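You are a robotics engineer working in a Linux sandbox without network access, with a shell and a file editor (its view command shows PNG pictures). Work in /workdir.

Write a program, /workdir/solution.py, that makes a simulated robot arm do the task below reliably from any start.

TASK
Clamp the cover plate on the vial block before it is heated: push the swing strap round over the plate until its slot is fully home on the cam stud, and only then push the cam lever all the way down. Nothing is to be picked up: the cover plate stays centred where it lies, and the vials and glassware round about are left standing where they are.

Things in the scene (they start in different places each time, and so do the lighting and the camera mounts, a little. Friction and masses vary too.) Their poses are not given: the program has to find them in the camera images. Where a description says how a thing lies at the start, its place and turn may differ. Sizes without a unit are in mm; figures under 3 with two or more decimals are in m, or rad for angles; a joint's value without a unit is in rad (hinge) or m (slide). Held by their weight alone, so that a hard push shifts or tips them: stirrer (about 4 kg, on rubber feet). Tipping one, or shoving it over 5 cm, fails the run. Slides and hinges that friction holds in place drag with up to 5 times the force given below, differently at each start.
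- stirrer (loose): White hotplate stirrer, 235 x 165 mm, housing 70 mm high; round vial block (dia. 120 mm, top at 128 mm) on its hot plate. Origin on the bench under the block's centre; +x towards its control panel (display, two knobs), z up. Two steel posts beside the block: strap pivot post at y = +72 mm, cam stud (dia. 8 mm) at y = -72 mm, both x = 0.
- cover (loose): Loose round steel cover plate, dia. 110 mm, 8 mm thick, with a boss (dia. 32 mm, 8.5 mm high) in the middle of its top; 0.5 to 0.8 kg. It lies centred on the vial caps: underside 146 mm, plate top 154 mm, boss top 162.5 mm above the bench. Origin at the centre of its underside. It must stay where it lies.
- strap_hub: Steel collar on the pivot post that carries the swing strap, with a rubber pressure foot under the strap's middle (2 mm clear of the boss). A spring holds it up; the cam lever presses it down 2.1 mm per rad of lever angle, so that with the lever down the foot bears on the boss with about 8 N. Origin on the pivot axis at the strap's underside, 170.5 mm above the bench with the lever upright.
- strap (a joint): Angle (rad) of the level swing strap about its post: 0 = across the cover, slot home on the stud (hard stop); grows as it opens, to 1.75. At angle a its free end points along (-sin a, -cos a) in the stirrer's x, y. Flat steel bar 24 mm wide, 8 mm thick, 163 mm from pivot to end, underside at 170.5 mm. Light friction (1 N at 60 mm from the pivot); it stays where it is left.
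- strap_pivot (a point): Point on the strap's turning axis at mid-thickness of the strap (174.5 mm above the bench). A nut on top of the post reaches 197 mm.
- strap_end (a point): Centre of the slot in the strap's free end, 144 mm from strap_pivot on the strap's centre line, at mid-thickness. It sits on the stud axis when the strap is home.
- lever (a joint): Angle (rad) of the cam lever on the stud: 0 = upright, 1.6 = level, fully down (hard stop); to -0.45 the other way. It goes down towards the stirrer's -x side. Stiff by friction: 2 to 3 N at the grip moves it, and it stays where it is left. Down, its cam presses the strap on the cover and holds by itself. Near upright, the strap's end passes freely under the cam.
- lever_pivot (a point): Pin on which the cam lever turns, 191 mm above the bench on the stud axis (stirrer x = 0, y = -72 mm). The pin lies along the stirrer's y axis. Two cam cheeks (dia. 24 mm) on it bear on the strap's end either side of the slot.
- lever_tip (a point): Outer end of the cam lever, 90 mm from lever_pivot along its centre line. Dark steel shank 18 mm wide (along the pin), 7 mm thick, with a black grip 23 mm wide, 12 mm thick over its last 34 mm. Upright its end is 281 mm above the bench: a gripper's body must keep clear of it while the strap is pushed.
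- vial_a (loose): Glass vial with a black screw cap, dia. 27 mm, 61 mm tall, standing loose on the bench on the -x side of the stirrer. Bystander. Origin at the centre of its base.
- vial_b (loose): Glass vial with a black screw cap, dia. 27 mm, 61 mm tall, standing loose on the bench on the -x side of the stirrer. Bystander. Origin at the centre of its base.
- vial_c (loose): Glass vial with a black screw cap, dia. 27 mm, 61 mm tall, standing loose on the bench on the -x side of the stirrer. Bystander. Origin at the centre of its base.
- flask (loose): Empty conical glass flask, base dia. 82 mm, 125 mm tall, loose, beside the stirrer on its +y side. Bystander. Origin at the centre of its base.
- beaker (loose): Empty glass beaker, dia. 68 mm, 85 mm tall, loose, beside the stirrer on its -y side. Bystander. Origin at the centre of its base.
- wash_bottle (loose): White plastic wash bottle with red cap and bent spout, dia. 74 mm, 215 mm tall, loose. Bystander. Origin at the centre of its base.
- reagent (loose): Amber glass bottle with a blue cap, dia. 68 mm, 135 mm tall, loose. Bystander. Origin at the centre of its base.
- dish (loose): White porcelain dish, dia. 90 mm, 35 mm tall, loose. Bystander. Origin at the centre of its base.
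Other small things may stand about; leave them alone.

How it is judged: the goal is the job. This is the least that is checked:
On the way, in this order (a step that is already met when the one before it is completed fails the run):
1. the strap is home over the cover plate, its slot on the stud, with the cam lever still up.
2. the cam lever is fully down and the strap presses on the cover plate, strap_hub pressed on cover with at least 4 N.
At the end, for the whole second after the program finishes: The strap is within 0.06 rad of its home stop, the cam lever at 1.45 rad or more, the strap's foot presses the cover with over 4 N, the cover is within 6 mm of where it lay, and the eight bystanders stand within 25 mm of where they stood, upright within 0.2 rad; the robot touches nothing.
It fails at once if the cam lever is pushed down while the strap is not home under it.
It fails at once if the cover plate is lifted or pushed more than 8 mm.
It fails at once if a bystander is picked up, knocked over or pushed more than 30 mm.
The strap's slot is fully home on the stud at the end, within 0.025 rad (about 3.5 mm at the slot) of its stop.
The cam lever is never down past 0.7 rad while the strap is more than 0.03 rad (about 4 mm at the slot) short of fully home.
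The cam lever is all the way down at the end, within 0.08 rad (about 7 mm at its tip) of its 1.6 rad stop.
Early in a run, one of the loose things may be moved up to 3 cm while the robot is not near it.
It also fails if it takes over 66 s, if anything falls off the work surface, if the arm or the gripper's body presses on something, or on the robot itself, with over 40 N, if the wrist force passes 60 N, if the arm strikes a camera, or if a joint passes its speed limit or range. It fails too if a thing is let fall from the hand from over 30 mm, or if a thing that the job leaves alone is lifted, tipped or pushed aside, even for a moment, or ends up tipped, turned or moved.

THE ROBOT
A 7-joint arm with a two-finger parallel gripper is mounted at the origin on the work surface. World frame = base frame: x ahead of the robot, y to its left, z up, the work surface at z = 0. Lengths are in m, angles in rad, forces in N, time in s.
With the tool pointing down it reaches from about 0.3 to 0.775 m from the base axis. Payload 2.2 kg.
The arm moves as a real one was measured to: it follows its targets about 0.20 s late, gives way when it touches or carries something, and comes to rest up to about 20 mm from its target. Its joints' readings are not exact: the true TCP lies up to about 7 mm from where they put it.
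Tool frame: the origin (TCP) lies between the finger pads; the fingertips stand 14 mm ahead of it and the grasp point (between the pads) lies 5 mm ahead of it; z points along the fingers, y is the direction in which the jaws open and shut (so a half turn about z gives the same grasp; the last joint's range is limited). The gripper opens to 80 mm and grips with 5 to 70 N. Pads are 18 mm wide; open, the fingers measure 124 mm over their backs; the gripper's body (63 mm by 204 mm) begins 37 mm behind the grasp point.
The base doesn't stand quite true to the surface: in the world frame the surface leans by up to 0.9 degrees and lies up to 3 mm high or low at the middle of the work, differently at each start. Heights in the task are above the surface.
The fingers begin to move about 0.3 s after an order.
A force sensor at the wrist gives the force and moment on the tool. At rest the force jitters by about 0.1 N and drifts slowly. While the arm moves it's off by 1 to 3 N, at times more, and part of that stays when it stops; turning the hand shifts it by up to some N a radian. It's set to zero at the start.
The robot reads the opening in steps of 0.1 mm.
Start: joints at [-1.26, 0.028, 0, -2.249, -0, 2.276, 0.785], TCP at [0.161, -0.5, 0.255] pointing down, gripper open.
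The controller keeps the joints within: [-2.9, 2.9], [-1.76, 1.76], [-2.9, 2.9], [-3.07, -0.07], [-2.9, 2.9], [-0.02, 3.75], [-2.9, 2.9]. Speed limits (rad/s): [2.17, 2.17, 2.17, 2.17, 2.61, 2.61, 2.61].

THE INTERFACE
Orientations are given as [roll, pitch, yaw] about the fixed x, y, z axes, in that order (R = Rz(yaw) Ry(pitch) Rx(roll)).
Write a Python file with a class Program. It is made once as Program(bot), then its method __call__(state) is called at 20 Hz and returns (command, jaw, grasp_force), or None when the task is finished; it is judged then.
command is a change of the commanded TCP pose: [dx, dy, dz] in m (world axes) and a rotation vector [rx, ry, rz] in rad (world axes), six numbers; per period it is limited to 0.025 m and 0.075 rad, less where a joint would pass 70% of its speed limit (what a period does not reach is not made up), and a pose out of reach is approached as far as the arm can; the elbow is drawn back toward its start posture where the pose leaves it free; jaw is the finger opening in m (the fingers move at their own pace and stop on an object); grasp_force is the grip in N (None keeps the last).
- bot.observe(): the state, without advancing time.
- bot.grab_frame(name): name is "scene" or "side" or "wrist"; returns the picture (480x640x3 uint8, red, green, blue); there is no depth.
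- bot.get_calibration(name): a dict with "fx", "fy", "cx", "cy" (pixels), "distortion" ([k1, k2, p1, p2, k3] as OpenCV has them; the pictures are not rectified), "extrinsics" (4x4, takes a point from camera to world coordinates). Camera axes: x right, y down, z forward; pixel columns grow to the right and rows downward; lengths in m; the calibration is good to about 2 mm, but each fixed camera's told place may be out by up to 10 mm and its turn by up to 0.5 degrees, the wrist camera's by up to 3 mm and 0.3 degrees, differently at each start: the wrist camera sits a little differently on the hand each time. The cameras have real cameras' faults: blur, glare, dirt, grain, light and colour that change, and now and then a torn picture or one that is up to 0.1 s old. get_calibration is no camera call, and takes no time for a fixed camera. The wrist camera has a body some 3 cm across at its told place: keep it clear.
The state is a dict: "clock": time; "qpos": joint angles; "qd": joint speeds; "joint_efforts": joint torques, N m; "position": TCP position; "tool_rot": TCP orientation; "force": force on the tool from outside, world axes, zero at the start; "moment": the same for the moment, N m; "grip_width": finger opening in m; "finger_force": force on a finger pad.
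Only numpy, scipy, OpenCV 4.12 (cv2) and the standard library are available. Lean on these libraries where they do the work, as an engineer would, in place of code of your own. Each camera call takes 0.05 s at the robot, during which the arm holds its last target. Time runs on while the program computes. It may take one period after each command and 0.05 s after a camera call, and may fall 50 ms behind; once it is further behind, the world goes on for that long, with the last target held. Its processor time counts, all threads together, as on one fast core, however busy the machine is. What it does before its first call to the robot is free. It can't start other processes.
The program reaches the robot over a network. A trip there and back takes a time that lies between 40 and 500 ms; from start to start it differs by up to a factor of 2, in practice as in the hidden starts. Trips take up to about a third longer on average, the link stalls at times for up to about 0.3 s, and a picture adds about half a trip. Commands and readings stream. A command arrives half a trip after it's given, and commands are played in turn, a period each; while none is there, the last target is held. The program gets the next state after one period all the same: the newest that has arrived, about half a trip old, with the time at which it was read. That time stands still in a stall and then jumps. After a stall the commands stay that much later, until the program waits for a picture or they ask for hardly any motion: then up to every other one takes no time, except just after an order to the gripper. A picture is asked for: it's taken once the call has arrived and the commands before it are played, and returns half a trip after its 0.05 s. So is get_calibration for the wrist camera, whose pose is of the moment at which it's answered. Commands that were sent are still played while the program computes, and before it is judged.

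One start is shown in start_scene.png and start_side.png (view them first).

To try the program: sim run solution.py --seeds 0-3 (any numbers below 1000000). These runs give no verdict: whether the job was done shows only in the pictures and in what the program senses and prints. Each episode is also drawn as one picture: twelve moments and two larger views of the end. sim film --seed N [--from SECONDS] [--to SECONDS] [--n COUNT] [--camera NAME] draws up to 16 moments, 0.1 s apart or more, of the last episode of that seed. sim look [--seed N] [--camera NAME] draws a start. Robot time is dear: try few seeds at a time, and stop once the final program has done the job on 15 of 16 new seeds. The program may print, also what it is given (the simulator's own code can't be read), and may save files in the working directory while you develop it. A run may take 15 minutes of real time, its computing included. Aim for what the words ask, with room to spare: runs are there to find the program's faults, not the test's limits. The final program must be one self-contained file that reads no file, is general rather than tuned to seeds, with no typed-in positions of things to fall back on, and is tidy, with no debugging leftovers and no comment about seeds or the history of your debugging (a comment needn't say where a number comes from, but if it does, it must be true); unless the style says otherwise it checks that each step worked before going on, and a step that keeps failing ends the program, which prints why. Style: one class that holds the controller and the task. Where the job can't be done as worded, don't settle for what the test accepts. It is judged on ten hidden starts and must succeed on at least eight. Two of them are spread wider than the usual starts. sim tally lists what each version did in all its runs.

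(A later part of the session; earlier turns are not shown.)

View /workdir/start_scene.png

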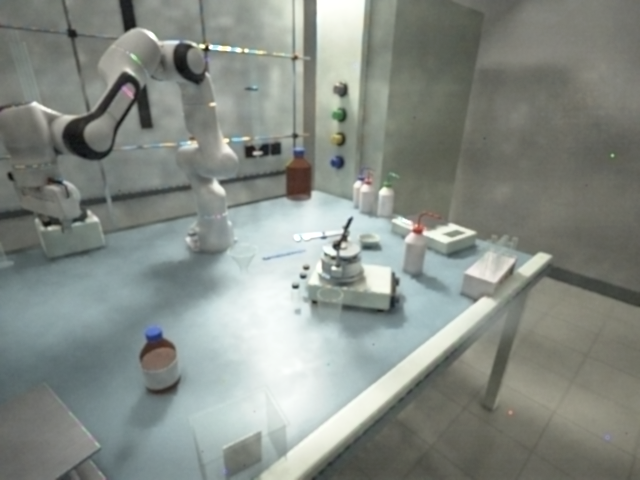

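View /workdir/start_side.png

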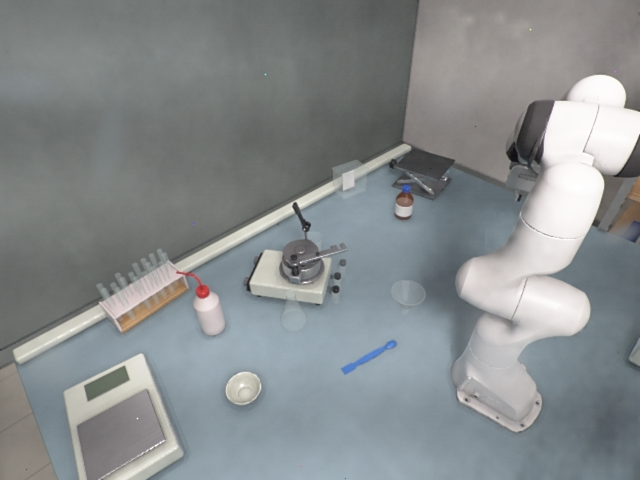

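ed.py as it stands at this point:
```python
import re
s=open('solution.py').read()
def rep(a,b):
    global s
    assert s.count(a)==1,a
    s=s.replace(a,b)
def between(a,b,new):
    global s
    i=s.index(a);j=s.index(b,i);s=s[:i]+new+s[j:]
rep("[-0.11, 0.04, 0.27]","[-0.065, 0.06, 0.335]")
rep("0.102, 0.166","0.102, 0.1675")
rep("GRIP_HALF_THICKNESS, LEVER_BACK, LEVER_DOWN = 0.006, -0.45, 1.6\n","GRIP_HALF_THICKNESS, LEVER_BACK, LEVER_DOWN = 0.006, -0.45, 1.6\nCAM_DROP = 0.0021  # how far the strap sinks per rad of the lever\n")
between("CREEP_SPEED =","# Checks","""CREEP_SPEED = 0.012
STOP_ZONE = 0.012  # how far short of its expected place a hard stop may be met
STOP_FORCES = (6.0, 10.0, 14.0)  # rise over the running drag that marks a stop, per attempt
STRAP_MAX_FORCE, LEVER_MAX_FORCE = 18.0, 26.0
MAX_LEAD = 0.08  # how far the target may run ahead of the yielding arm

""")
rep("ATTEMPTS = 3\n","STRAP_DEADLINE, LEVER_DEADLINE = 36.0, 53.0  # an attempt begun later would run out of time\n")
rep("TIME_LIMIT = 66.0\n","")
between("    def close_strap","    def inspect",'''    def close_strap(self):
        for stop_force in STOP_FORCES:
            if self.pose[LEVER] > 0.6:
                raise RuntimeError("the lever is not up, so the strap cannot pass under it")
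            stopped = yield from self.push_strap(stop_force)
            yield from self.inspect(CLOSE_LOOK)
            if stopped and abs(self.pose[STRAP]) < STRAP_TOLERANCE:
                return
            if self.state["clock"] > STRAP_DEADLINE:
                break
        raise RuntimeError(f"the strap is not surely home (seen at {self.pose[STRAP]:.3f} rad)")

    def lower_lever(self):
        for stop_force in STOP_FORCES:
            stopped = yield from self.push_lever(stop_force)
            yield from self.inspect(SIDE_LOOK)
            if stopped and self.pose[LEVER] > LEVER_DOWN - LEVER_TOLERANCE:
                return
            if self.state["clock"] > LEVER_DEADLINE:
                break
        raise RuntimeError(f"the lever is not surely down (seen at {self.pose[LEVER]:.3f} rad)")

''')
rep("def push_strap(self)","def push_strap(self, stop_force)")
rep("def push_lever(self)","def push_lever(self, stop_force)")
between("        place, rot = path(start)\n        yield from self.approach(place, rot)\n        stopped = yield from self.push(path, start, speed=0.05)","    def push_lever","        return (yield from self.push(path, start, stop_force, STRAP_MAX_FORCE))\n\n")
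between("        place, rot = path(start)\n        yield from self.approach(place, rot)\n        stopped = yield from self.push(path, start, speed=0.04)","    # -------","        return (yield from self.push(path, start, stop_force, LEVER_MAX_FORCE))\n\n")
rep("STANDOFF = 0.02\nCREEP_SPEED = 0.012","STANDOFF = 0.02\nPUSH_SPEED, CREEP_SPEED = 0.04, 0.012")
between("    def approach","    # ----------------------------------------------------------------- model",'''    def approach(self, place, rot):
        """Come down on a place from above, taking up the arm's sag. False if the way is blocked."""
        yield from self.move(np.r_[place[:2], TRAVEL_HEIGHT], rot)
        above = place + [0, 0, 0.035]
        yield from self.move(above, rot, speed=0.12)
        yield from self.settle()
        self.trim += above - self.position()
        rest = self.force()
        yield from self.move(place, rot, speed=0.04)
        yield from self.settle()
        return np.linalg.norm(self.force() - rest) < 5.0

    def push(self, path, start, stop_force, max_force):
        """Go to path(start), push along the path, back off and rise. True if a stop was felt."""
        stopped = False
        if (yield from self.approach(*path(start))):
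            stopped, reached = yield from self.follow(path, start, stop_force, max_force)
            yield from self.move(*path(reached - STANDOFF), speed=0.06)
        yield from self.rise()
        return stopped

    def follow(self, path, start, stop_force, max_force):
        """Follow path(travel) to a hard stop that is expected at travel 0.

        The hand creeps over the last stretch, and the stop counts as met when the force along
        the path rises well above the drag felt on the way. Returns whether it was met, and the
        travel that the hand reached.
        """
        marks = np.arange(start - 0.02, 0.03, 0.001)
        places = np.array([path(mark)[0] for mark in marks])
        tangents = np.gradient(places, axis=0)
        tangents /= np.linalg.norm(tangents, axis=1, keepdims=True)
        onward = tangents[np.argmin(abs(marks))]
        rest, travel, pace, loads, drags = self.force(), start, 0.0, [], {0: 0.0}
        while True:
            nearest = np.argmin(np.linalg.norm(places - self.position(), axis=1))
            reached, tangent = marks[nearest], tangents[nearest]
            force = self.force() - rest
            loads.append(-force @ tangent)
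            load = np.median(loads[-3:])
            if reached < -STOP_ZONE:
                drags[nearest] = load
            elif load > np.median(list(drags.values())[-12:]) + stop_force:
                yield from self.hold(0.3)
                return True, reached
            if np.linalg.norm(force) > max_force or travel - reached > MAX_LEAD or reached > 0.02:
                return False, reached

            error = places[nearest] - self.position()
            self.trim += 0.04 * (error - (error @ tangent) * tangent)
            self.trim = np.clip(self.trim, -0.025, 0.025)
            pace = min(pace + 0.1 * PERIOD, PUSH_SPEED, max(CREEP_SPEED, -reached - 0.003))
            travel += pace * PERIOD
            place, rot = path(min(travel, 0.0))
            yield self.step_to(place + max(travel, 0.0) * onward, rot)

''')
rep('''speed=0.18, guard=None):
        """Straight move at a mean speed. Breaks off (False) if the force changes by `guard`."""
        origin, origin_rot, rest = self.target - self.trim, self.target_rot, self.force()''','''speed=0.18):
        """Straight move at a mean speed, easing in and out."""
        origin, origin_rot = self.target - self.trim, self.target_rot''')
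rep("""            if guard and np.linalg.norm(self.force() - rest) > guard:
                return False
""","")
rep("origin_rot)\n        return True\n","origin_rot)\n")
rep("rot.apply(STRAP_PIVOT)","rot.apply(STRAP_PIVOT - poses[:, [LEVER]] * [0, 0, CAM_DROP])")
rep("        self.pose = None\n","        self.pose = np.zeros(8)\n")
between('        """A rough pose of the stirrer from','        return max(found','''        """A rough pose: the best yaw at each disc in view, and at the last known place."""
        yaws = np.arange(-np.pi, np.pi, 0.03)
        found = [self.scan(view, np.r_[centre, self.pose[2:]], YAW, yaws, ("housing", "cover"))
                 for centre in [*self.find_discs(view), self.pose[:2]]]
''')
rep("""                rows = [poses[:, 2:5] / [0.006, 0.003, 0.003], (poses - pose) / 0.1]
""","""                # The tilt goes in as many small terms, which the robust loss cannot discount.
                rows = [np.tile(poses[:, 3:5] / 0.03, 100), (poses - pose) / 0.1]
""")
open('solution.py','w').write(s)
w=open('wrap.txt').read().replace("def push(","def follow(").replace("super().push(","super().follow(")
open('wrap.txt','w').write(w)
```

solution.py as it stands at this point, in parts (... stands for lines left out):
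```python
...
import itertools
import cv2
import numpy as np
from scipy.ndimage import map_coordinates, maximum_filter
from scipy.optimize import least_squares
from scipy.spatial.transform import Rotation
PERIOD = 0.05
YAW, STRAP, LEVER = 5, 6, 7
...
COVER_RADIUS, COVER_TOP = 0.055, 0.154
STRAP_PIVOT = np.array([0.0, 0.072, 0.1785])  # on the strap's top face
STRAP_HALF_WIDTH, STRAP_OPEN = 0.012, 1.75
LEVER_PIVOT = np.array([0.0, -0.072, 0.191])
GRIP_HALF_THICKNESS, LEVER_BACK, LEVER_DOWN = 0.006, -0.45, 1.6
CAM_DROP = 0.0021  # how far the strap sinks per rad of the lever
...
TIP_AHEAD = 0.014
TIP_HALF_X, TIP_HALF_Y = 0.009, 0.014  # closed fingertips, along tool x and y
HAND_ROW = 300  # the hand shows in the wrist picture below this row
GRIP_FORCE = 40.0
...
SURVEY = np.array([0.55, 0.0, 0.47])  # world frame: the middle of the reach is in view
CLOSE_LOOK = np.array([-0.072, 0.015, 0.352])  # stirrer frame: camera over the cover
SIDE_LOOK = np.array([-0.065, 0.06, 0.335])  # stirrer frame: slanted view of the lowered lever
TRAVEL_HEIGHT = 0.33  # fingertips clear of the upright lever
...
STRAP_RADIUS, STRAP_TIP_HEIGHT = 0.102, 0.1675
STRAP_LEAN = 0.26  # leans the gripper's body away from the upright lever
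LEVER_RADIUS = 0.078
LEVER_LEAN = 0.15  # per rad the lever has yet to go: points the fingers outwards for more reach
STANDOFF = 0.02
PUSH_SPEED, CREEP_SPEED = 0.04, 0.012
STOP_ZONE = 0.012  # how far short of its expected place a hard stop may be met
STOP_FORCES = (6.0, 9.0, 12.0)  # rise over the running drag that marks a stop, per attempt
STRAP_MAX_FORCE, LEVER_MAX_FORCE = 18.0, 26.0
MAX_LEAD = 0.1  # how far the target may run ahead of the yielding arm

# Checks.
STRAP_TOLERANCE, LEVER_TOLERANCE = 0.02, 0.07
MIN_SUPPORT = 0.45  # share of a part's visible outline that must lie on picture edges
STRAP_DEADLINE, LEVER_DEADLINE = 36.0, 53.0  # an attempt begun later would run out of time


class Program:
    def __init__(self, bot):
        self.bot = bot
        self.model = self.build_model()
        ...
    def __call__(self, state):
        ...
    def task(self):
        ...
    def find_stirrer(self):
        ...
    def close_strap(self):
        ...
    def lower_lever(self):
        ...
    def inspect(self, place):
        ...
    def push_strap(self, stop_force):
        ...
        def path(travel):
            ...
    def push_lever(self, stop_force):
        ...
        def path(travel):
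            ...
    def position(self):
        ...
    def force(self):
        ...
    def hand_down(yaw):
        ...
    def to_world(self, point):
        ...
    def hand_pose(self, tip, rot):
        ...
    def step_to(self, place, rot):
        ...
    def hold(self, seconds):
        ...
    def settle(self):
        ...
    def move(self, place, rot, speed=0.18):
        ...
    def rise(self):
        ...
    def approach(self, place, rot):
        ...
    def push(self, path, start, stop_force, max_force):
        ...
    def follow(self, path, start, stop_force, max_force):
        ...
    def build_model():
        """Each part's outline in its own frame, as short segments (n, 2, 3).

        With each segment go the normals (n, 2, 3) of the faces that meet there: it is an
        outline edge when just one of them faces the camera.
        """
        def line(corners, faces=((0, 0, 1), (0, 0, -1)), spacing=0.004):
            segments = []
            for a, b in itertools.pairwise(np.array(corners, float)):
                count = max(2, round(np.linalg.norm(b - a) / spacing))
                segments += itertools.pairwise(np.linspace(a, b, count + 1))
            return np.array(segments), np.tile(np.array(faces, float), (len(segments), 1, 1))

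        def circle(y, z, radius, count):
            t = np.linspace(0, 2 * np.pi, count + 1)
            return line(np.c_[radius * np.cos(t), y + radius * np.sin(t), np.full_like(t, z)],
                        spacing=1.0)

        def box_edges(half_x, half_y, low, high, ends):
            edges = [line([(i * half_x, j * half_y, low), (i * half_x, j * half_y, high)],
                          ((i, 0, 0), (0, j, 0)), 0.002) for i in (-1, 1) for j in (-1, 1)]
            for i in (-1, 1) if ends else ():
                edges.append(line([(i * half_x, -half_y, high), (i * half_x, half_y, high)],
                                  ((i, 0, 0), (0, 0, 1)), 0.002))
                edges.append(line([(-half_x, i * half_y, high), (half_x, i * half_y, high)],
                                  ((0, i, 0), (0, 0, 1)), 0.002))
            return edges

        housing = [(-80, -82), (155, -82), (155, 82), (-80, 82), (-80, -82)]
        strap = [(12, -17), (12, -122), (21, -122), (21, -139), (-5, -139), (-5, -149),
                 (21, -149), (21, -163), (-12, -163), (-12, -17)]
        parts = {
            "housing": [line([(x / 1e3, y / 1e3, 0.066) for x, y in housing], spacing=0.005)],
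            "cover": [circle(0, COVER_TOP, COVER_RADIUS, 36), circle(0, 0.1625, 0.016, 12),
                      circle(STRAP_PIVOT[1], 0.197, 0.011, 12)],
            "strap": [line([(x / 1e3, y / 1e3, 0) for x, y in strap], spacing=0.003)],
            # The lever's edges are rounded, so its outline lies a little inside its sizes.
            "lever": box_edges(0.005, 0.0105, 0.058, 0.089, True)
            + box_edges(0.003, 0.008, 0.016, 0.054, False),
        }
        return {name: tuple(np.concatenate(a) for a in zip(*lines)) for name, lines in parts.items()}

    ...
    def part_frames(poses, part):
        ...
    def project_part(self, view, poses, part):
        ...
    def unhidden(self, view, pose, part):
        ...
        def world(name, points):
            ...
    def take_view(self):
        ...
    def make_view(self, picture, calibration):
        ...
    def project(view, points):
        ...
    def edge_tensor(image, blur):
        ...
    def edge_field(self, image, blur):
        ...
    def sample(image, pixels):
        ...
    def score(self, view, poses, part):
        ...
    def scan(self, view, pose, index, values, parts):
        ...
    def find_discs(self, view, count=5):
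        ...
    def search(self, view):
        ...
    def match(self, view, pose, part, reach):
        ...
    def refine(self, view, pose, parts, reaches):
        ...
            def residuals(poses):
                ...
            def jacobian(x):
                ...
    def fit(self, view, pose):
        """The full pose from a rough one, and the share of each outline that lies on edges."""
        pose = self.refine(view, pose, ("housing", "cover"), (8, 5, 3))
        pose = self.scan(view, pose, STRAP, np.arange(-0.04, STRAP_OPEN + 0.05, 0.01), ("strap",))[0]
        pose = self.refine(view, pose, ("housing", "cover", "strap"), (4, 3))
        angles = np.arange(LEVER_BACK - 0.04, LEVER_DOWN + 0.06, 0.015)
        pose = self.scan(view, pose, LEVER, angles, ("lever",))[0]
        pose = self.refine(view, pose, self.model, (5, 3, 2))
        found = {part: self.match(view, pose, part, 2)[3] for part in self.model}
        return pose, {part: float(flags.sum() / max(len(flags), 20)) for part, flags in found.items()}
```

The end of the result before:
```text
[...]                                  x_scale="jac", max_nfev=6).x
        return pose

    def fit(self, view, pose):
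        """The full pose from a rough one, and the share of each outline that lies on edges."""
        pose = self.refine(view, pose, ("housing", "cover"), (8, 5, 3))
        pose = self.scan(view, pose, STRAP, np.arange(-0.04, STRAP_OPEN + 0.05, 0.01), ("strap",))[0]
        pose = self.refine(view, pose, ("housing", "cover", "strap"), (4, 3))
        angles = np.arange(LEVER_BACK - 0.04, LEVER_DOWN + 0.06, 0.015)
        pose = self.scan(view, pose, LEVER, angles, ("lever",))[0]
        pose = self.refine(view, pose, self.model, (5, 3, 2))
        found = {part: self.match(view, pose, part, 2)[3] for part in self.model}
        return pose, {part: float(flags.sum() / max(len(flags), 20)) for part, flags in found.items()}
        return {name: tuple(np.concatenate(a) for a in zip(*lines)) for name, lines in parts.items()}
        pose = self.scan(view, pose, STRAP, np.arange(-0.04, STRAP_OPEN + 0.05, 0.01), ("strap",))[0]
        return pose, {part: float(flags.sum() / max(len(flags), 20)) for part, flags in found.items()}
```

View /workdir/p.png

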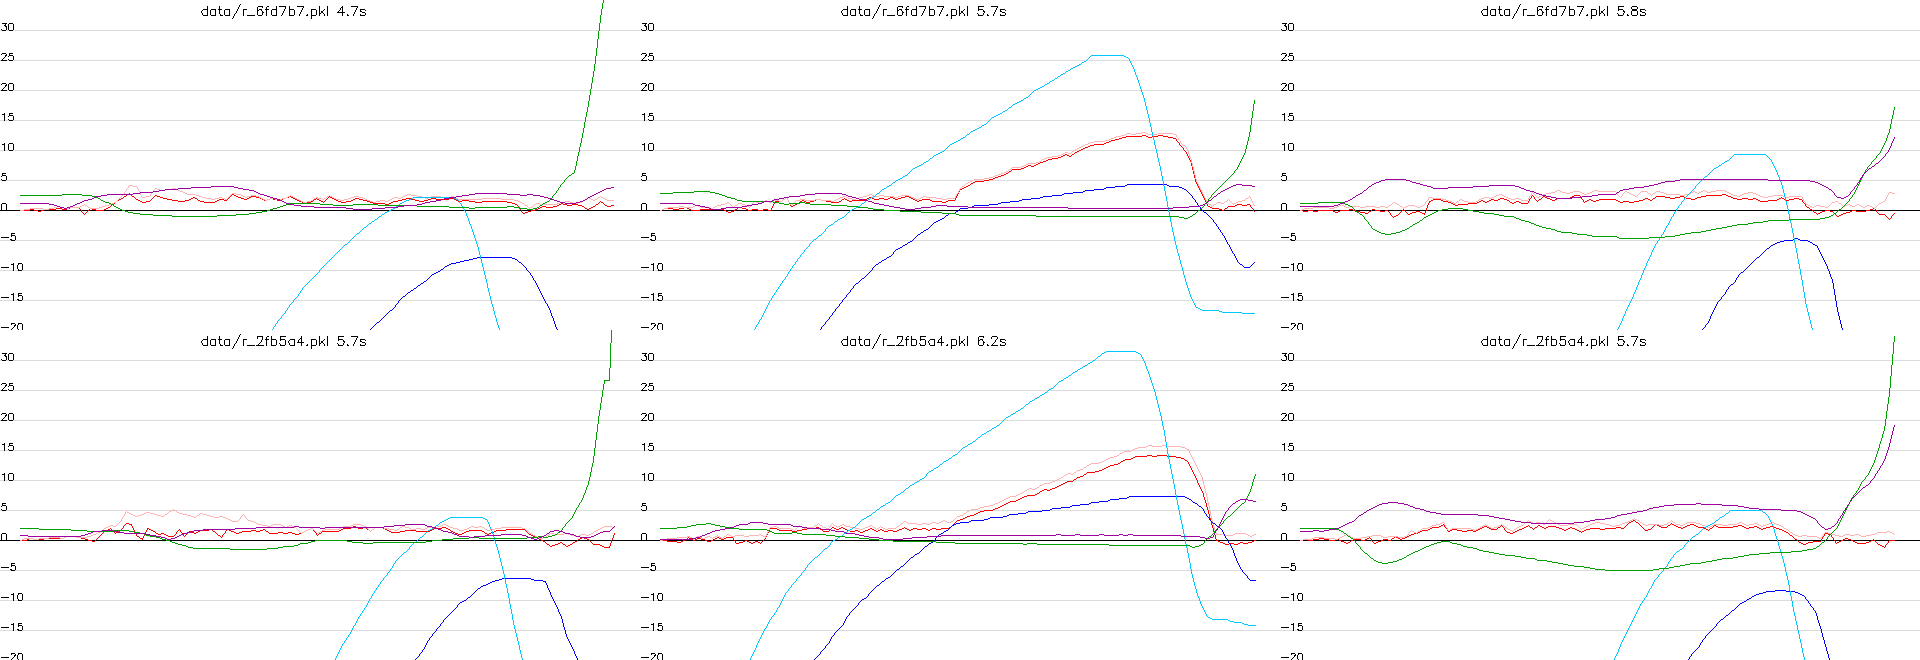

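```bash
cd /workdir; python3 - <<'E'
import pickle,numpy as np
from scipy.spatial.transform import Rotation as R
np.set_printoptions(precision=2,suppress=True,linewidth=170)
rec,log,pu=pickle.load(open('data/r_2fb5a4.pkl','rb'));i,j,m,pl=pu[0]
for st,t,tr in log[i:j:3]:
    r=R.from_euler('xyz',st['tool_rot']).inv();n=np.argmin(np.linalg.norm(pl-st['position'],axis=1))
    print(round(st['clock'],2),round(m[n]*1e3),r.apply(st['force']-log[i][0]['force']),r.apply(st['moment']-log[i][0]['moment']),round(st['finger_force'],1),st['grip_width'])
E
sim film --seed 135 --from 8.5 --to 12.5 --n 8 --camera wrist
```

```text
8.81 -133 [0. 0. 0.] [0. 0. 0.] 0.0 0.000408
8.96 -133 [-0.11 -0.09  0.03] [-0.    0.   -0.01] 0.0 0.000408
9.1 -133 [ 0.08 -0.33 -0.01] [0.01 0.   0.  ] 0.0 0.000408
9.25 -132 [ 0.32 -0.43  0.2 ] [ 0.01  0.01 -0.01] 0.0 0.000408
9.4 -129 [ 0.14 -0.33 -0.27] [0.04 0.02 0.  ] 0.0 0.000408
9.55 -124 [-0.28 -0.65  0.96] [ 0.3   0.04 -0.04] 0.6 0.000408
9.69 -120 [-1.51 -1.73  0.29] [ 0.57 -0.24 -0.05] 1.0 0.000408
9.86 -114 [-1.91 -3.72 -0.07] [ 0.69 -0.41 -0.05] 1.3 0.000408
10.0 -106 [-2.77 -3.6  -0.54] [ 0.73 -0.43 -0.05] 1.5 0.000408
10.16 -97 [-2.38 -2.59 -1.54] [ 0.77 -0.39 -0.07] 1.5 0.000408
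10.31 -90 [-2.46 -3.43 -1.11] [ 0.8  -0.3  -0.07] 1.5 0.000408
10.45 -84 [-2.03 -2.43 -1.91] [ 0.82 -0.24 -0.08] 1.5 0.000408
10.6 -77 [-1.69 -2.96 -2.09] [ 0.82 -0.12 -0.08] 1.4 0.000408
10.75 -71 [-1.16 -2.62 -2.1 ] [ 0.82  0.   -0.11] 1.4 0.000408
10.91 -64 [-1.81 -2.69 -2.71] [ 0.81  0.11 -0.11] 1.3 0.000408
11.05 -59 [-0.59 -1.92 -1.74] [ 0.8   0.21 -0.11] 1.2 0.000408
11.2 -53 [-0.92 -1.73 -1.61] [ 0.78  0.33 -0.12] 1.1 0.000408
11.35 -49 [-1.08 -2.16 -0.55] [ 0.77  0.45 -0.13] 1.0 0.000408
11.47 -45 [ 0.87 -1.24 -0.01] [ 0.75  0.55 -0.13] 0.9 0.000408
11.66 -41 [ 0.67 -1.25  0.59] [ 0.7   0.71 -0.14] 0.7 0.000408
11.81 -38 [ 0.9  -1.28  0.66] [ 0.73  0.7  -0.14] 0.8 0.000408
11.95 -34 [ 1.26 -2.    0.96] [ 0.71  0.73 -0.13] 0.8 0.000408
12.11 -31 [ 0.56 -1.23 -0.26] [ 0.69  0.79 -0.14] 0.8 0.000408
12.26 -27 [ 1.34 -1.22  0.66] [ 0.67  0.86 -0.15] 0.8 0.000408
12.4 -24 [ 2.23 -0.03 -0.34] [ 0.63  0.94 -0.14] 0.8 0.000408
12.55 -19 [ 1.72 -0.39 -0.58] [ 0.61  0.98 -0.14] 0.8 0.000408
12.71 -15 [ 1.67 -1.07 -0.56] [ 0.6   0.97 -0.14] 0.8 0.000408
12.86 -12 [ 2.03 -0.55 -0.42] [ 0.61  0.96 -0.14] 0.8 0.000408
13.0 -10 [ 1.2  -0.92 -0.93] [ 0.6   0.97 -0.14] 0.8 0.000408
13.16 -8 [ 1.79 -0.59 -1.11] [ 0.6   0.96 -0.15] 0.8 0.000408
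picture: /workdir/pics/part_1_135.png
```

View /workdir/pics/part_1_135.png

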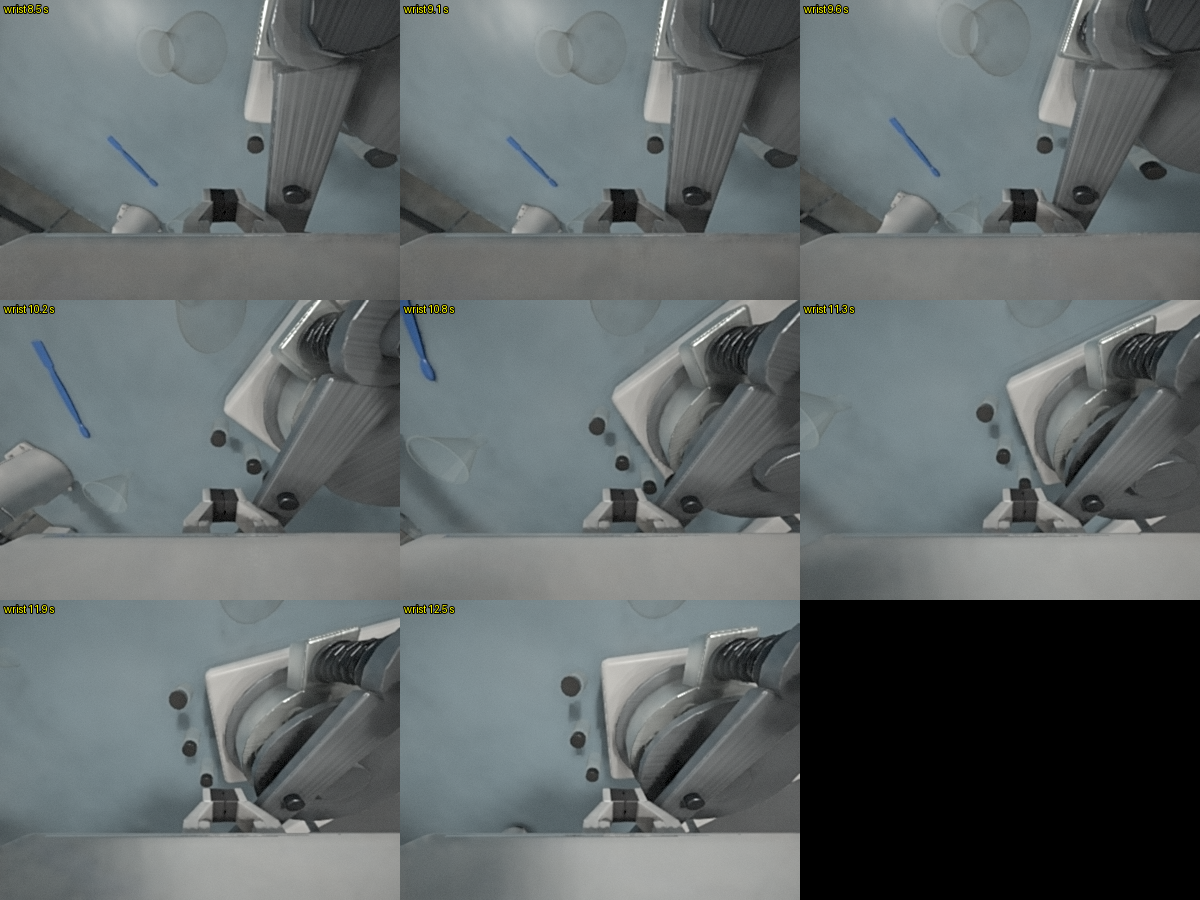

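```bash
cd /workdir; cat > ed6.py <<'E'
exec(open('ed.py').read().split('rep("[-0.11')[0])
rep("36.0, 53.0  # an attempt begun later would run out of time","36.0, 51.0  # a later attempt might run out of time")
rep("{name: tuple(np.concatenate(a) for a in zip(*lines)) for name, lines in parts.items()}","{name: tuple(map(np.concatenate, zip(*lines))) for name, lines in parts.items()}")
rep("""        pose = self.scan(view, pose, STRAP, np.arange(-0.04, STRAP_OPEN + 0.05, 0.01), ("strap",))[0]
""","""        angles = np.arange(-0.04, STRAP_OPEN + 0.05, 0.01)
        pose = self.scan(view, pose, STRAP, angles, ("strap",))[0]
""")
rep("{part: float(flags.sum() / max(len(flags), 20)) for part, flags in found.items()}","{part: float(hits.sum() / max(len(hits), 20)) for part, hits in found.items()}")
rep('''        housing = [(-80''','''        # Seen from above, in mm.
        housing = [(-80''')
rep('''            "cover": [circle''','''            # The plate, its boss and the nut on the strap's post.
            "cover": [circle''')
open('solution.py','w').write(s)
E
python3 ed6.py; sim run solution.py --seeds 2000-2007
```

```text
seed 2000: ran (34.23 s, 1.19 s of it while the program computed)
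  peaks (forces smoothed over 0.04 s; joint_speed as a share of its limit): {'wrist_N': 11.63, 'joint_speed': 0.42}
  printed:
    Clamped at 32.2 s: strap -0.007 rad, lever 1.599 rad.
seed 2001: ran (33.22 s, 1.08 s of it while the program computed)
  peaks (forces smoothed over 0.04 s; joint_speed as a share of its limit): {'wrist_N': 12.93, 'joint_speed': 0.4}
  printed:
    Clamped at 31.3 s: strap 0.005 rad, lever 1.586 rad.
seed 2002: ran (34.63 s, 1.03 s of it while the program computed)
  peaks (forces smoothed over 0.04 s; joint_speed as a share of its limit): {'wrist_N': 12.77, 'joint_speed': 0.41}
  printed:
    Clamped at 32.8 s: strap 0.002 rad, lever 1.601 rad.
seed 2003: ran (33.74 s, 1.22 s of it while the program computed)
  peaks (forces smoothed over 0.04 s; joint_speed as a share of its limit): {'wrist_N': 12.67, 'joint_speed': 0.4}
  printed:
    Clamped at 31.9 s: strap 0.001 rad, lever 1.593 rad.
seed 2004: ran (34.03 s, 1.4 s of it while the program computed)
  peaks (forces smoothed over 0.04 s; joint_speed as a share of its limit): {'wrist_N': 11.01, 'joint_speed': 0.39}
  printed:
    Clamped at 32.1 s: strap -0.004 rad, lever 1.590 rad.
seed 2005: ran (34.22 s, 1.24 s of it while the program computed)
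  peaks (forces smoothed over 0.04 s; joint_speed as a share of its limit): {'wrist_N': 11.34, 'joint_speed': 0.4}
  printed:
    Clamped at 32.5 s: strap -0.003 rad, lever 1.578 rad.
seed 2006: ran (34.33 s, 1.1 s of it while the program computed)
  peaks (forces smoothed over 0.04 s; joint_speed as a share of its limit): {'wrist_N': 11.7, 'joint_speed': 0.43}
  printed:
    Clamped at 32.5 s: strap -0.004 rad, lever 1.601 rad.
seed 2007: ran (34.12 s, 1.14 s of it while the program computed)
  peaks (forces smoothed over 0.04 s; joint_speed as a share of its limit): {'wrist_N': 13.21, 'joint_speed': 0.41}
  printed:
    Clamped at 32.4 s: strap -0.003 rad, lever 1.588 rad.
seed 2000 drawn, picture: /workdir/pics/film_24_2000.png
seed 2001 drawn, picture: /workdir/pics/film_24_2001.png
seed 2002 drawn, picture: /workdir/pics/film_24_2002.png
seed 2003 drawn, picture: /workdir/pics/film_24_2003.png
seed 2004 drawn, picture: /workdir/pics/film_24_2004.png
seed 2005 drawn, picture: /workdir/pics/film_24_2005.png
seed 2006 drawn, picture: /workdir/pics/film_24_2006.png
seed 2007 drawn, picture: /workdir/pics/film_24_2007.png
8 run
```

```bash
cd /workdir; sim run solution.py --seeds 2008-2015 | grep -v drawn; for s in $(seq 2000 2015); do f=$(sim film --seed $s --from 0 --to 40 --n 2 --camera side | sed 's/picture: //'); cp $f looks/se_$s.png; done; python3 - <<'E'
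import cv2,glob,numpy as np
print(cv2.imread('looks/se_2000.png').shape)
T=[cv2.imread(glob.glob(f'pics/film_*_{s}.png')[0])[675:1005,100:560] for s in range(2000,2016)]
cv2.imwrite('z.png',np.vstack([np.hstack(T[i:i+4]) for i in range(0,16,4)]))
E
sim tally solution.py
```

View /workdir/z.png

View /workdir/looks/se_2000.png

```text
seed 2008: ran (34.52 s, 1.21 s of it while the program computed)
  peaks (forces smoothed over 0.04 s; joint_speed as a share of its limit): {'wrist_N': 15.31, 'joint_speed': 0.44}
  printed:
    Clamped at 32.6 s: strap 0.000 rad, lever 1.598 rad.
seed 2009: ran (35.13 s, 1.35 s of it while the program computed)
  peaks (forces smoothed over 0.04 s; joint_speed as a share of its limit): {'wrist_N': 11.82, 'joint_speed': 0.43}
  printed:
    Clamped at 33.3 s: strap 0.000 rad, lever 1.591 rad.
seed 2010: ran (34.13 s, 1.23 s of it while the program computed)
  peaks (forces smoothed over 0.04 s; joint_speed as a share of its limit): {'wrist_N': 12.31, 'joint_speed': 0.41}
  printed:
    Clamped at 32.3 s: strap 0.001 rad, lever 1.590 rad.
seed 2011: ran (33.53 s, 1.21 s of it while the program computed)
  peaks (forces smoothed over 0.04 s; joint_speed as a share of its limit): {'wrist_N': 11.39, 'joint_speed': 0.41}
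  printed:
    Clamped at 31.6 s: strap -0.004 rad, lever 1.595 rad.
seed 2012: ran (36.24 s, 1.68 s of it while the program computed)
  peaks (forces smoothed over 0.04 s; joint_speed as a share of its limit): {'wrist_N': 12.79, 'joint_speed': 0.48}
  printed:
    Clamped at 34.4 s: strap -0.006 rad, lever 1.602 rad.
seed 2013: ran (34.44 s, 1.32 s of it while the program computed)
  peaks (forces smoothed over 0.04 s; joint_speed as a share of its limit): {'wrist_N': 11.31, 'joint_speed': 0.41}
  printed:
    Clamped at 32.6 s: strap -0.010 rad, lever 1.586 rad.
seed 2014: ran (33.3 s, 1.13 s of it while the program computed)
  peaks (forces smoothed over 0.04 s; joint_speed as a share of its limit): {'wrist_N': 12.99, 'joint_speed': 0.42}
  printed:
    Clamped at 31.5 s: strap -0.000 rad, lever 1.595 rad.
seed 2015: ran (33.47 s, 1.23 s of it while the program computed)
  peaks (forces smoothed over 0.04 s; joint_speed as a share of its limit): {'wrist_N': 10.89, 'joint_speed': 0.4}
  printed:
    Clamped at 31.7 s: strap -0.005 rad, lever 1.592 rad.
8 run
(450, 1200, 3)
version 1, survey.py: 3 runs, on seeds 0-2; peak wrist force 2 N, highest fall 0 mm, largest shift of a thing to be left alone 0 mm
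version 2, dev.py: 1 runs, on seeds 0; peak wrist force 12 N, highest fall 0 mm, largest shift of a thing to be left alone 0 mm
version 3, dev.py: 4 runs, on seeds 1-4; peak wrist force 13 N, highest fall 0 mm, largest shift of a thing to be left alone 0 mm
version 4, dev.py: 6 runs, on seeds 113,117-118,121,123,138; peak wrist force 15 N, highest fall 0 mm, largest shift of a thing to be left alone 0 mm
version 5, dev2.py: 1 runs, on seeds 135; peak wrist force 16 N, highest fall 0 mm, largest shift of a thing to be left alone 0 mm
version 6, dev3.py: 1 runs, on seeds 115; peak wrist force 14 N, highest fall 0 mm, largest shift of a thing to be left alone 0 mm
version 7, solution.py as it stands: 16 runs, on seeds 2000-2015; peak wrist force 15 N, highest fall 0 mm, largest shift of a thing to be left alone 0 mm
```

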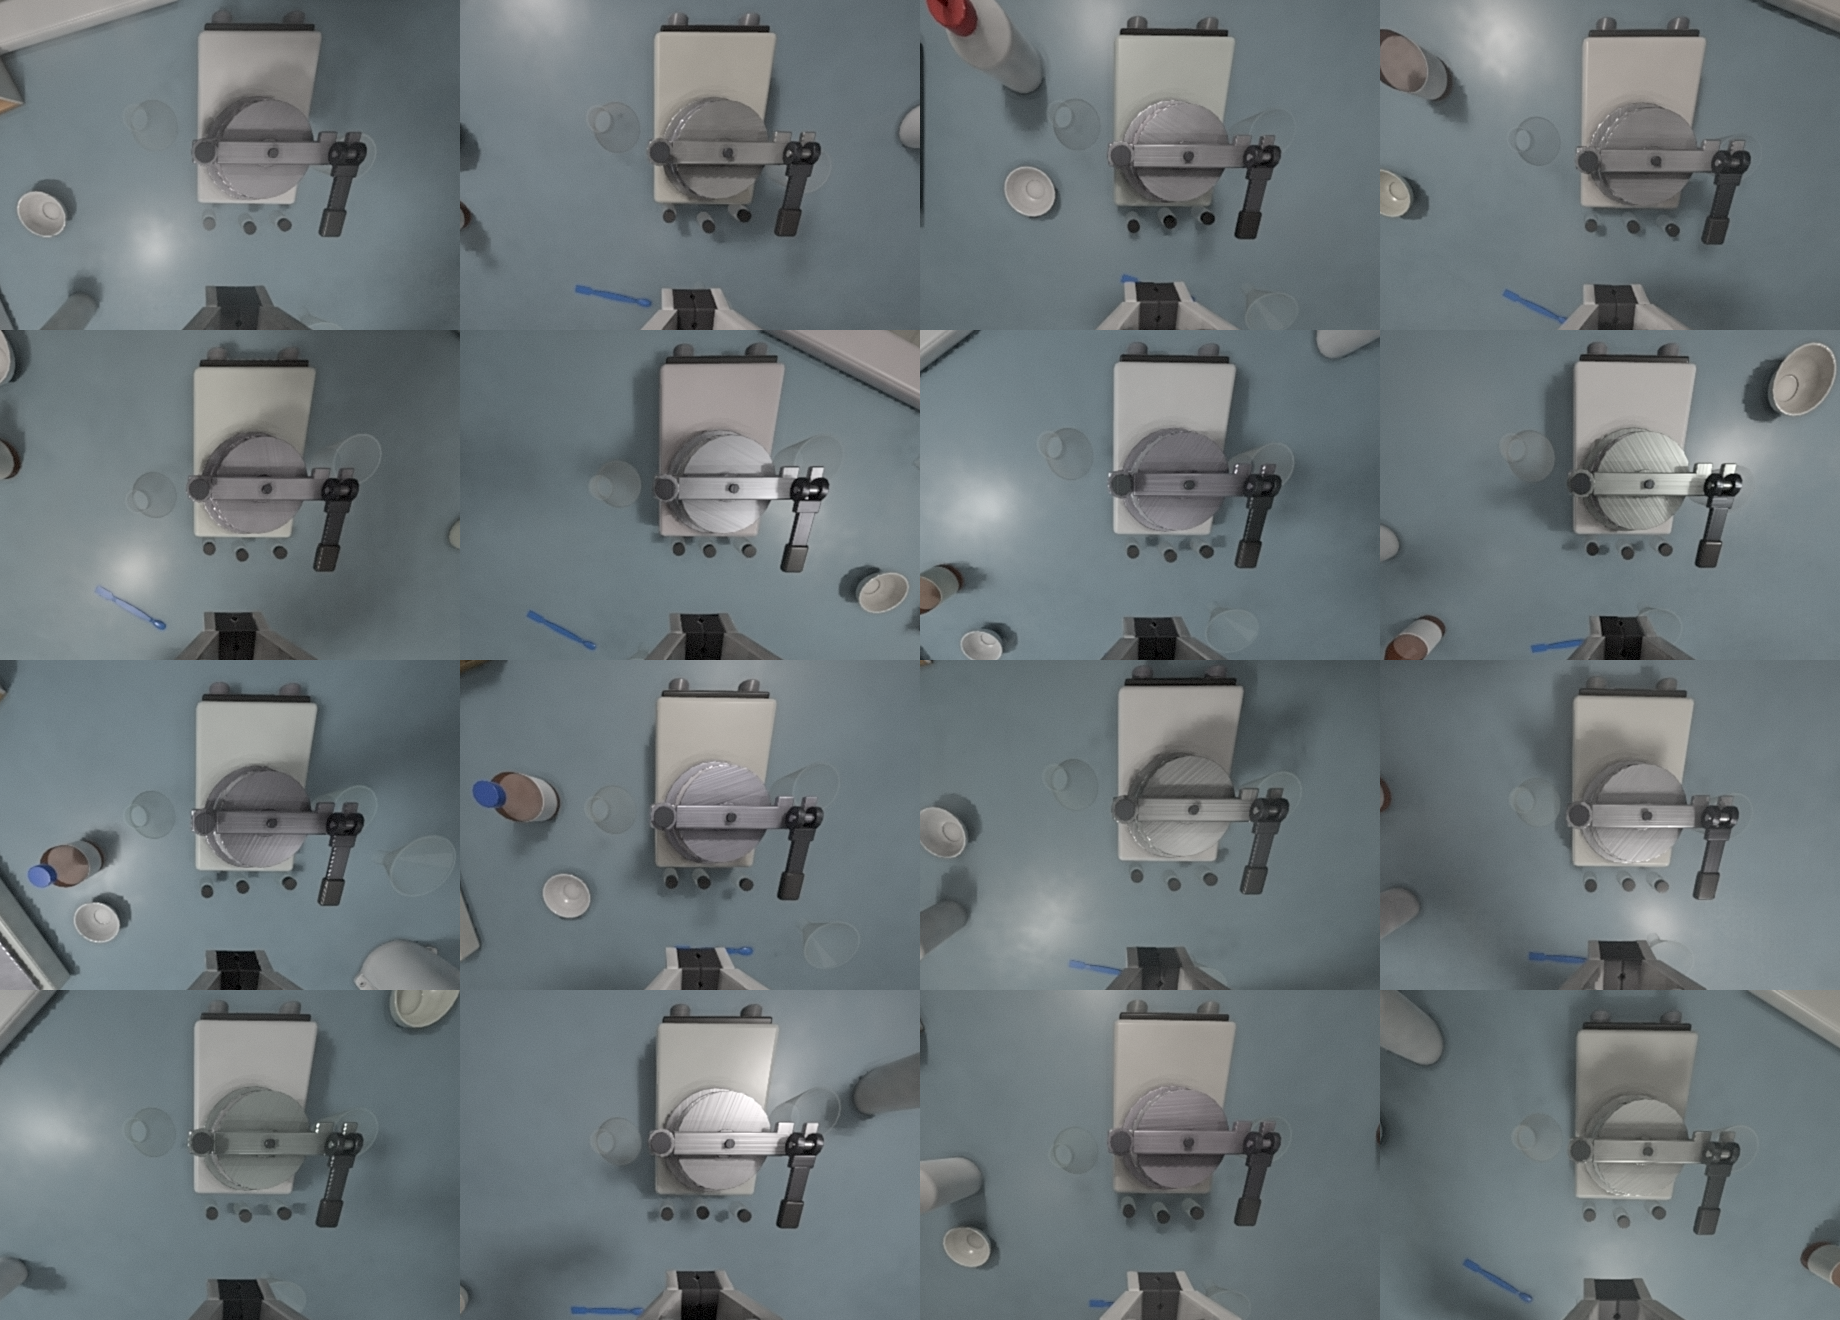

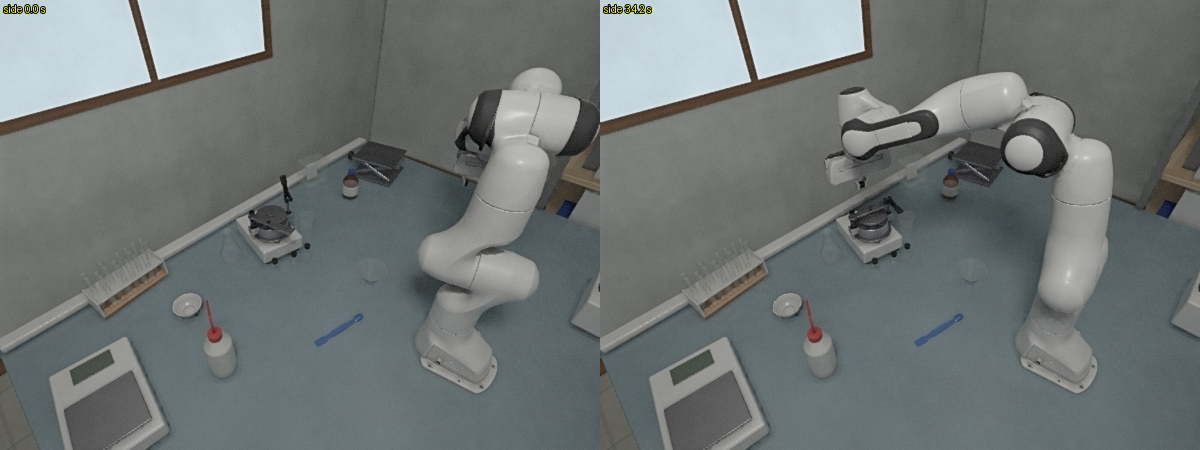

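```bash
cd /workdir; python3 - <<'E'
import cv2,numpy as np
T=[]
for s in range(2000,2016):
    g=cv2.imread(f'looks/se_{s}.png',0);a,b=g[:,:600],g[:,600:]
    T.append(cv2.resize(np.dstack([b,b,a])[140:400,130:420],None,fx=1.6,fy=1.6))
cv2.imwrite('z.png',np.vstack([np.hstack(T[i:i+4]) for i in range(0,16,4)]))
E
grep -n "open(\|pickle\|seed" solution.py
```

View /workdir/z.png

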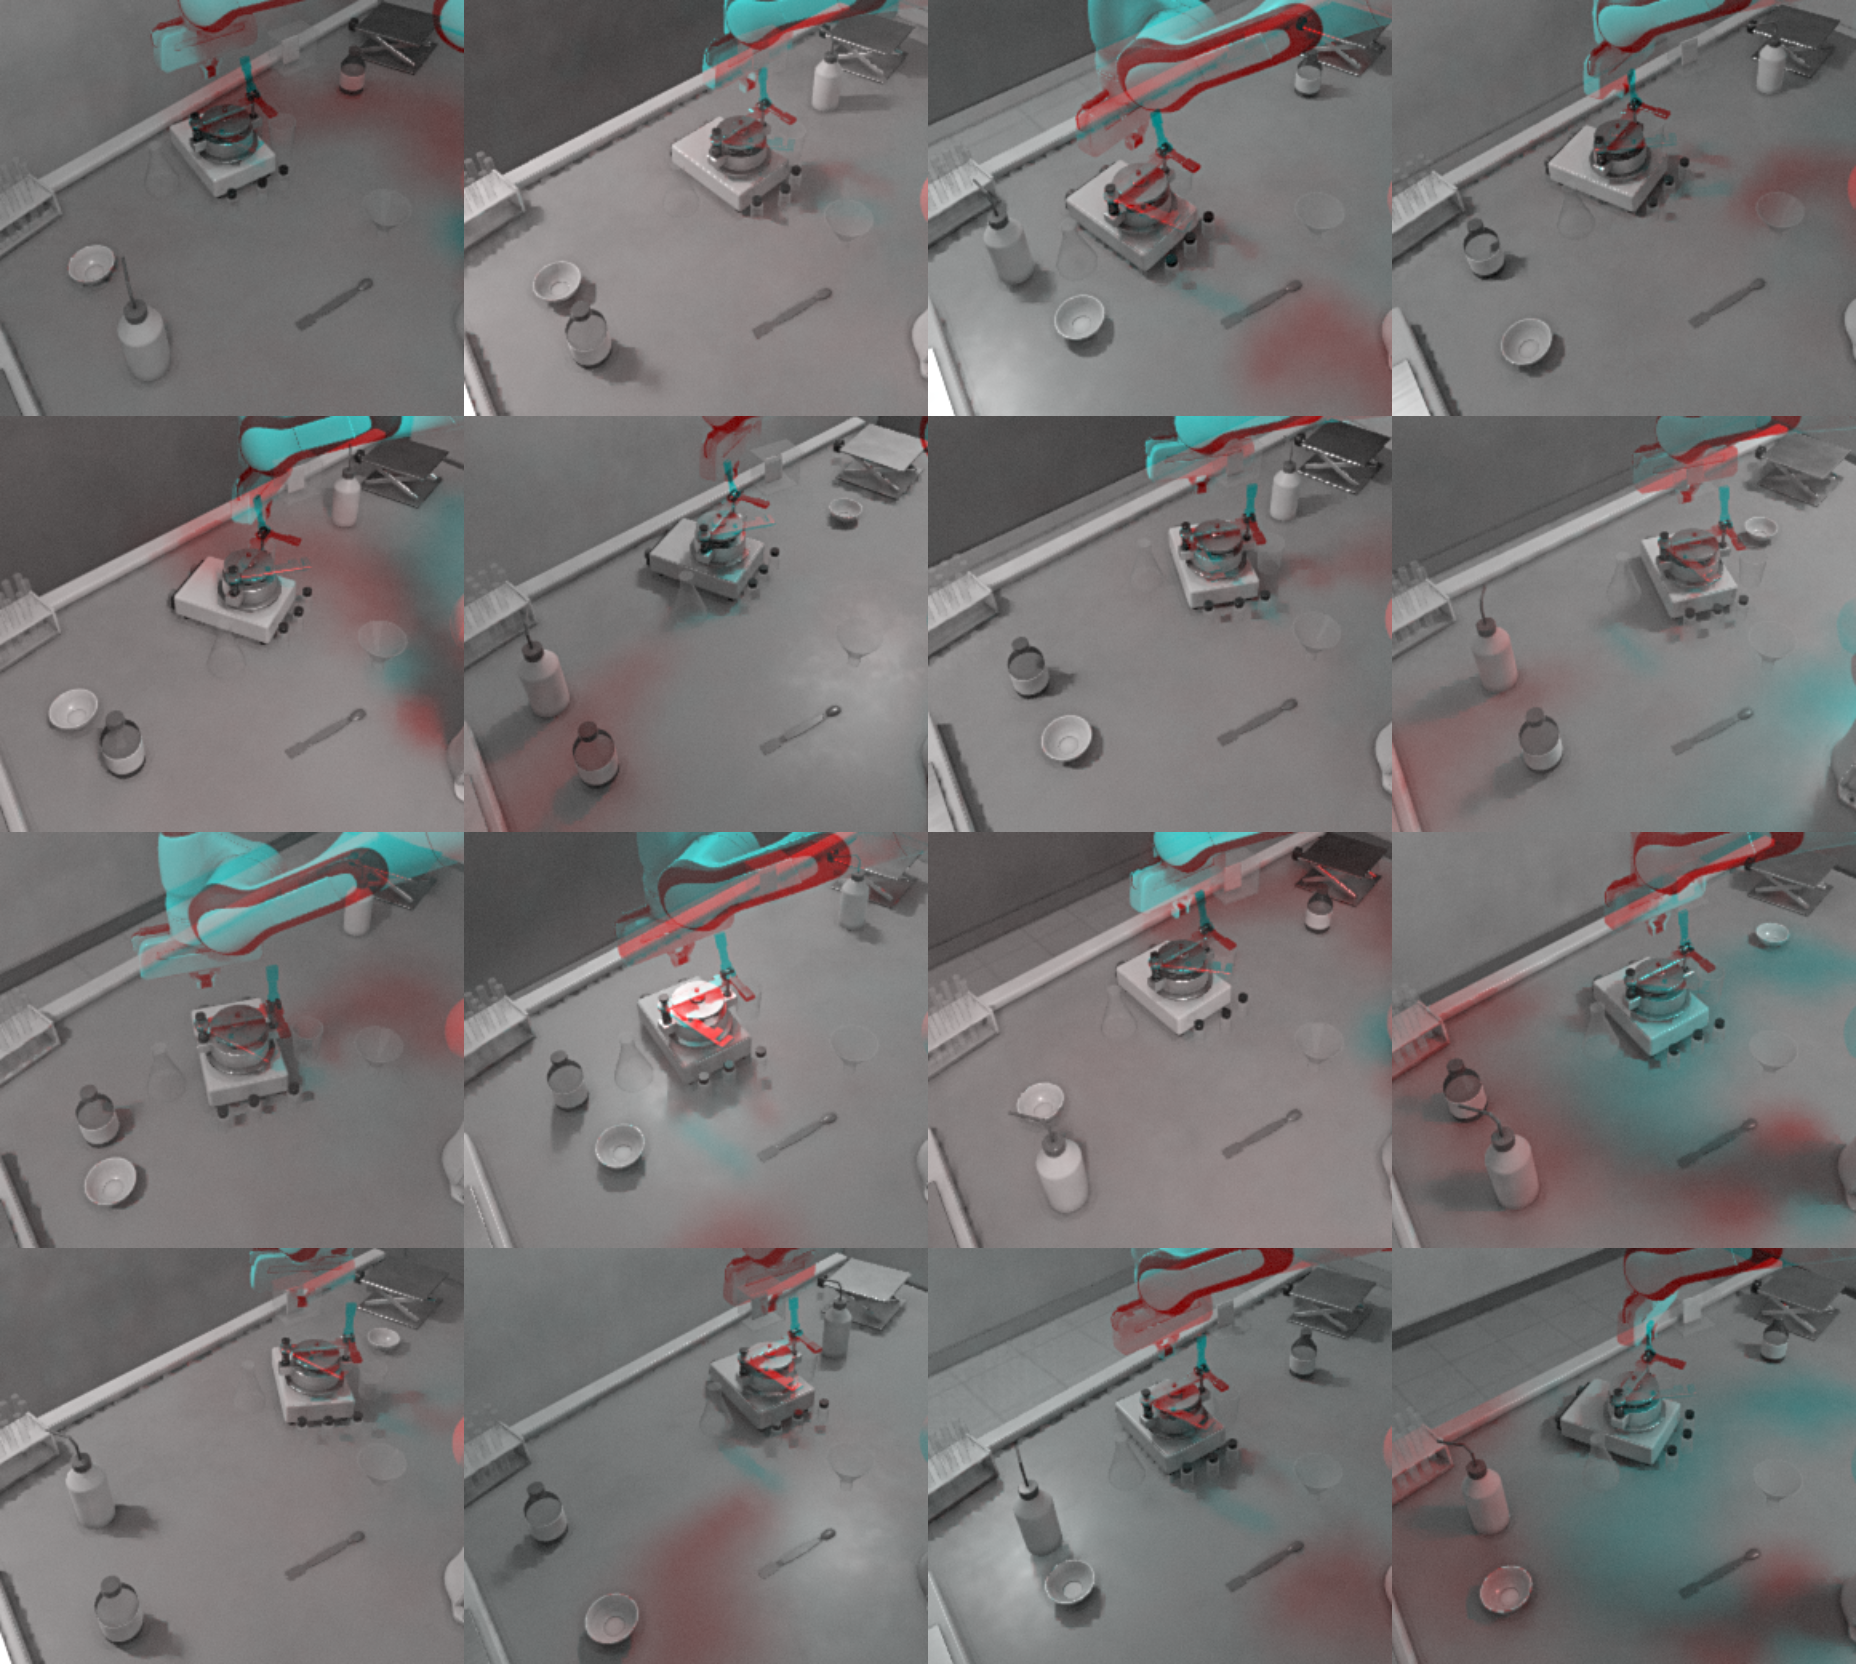

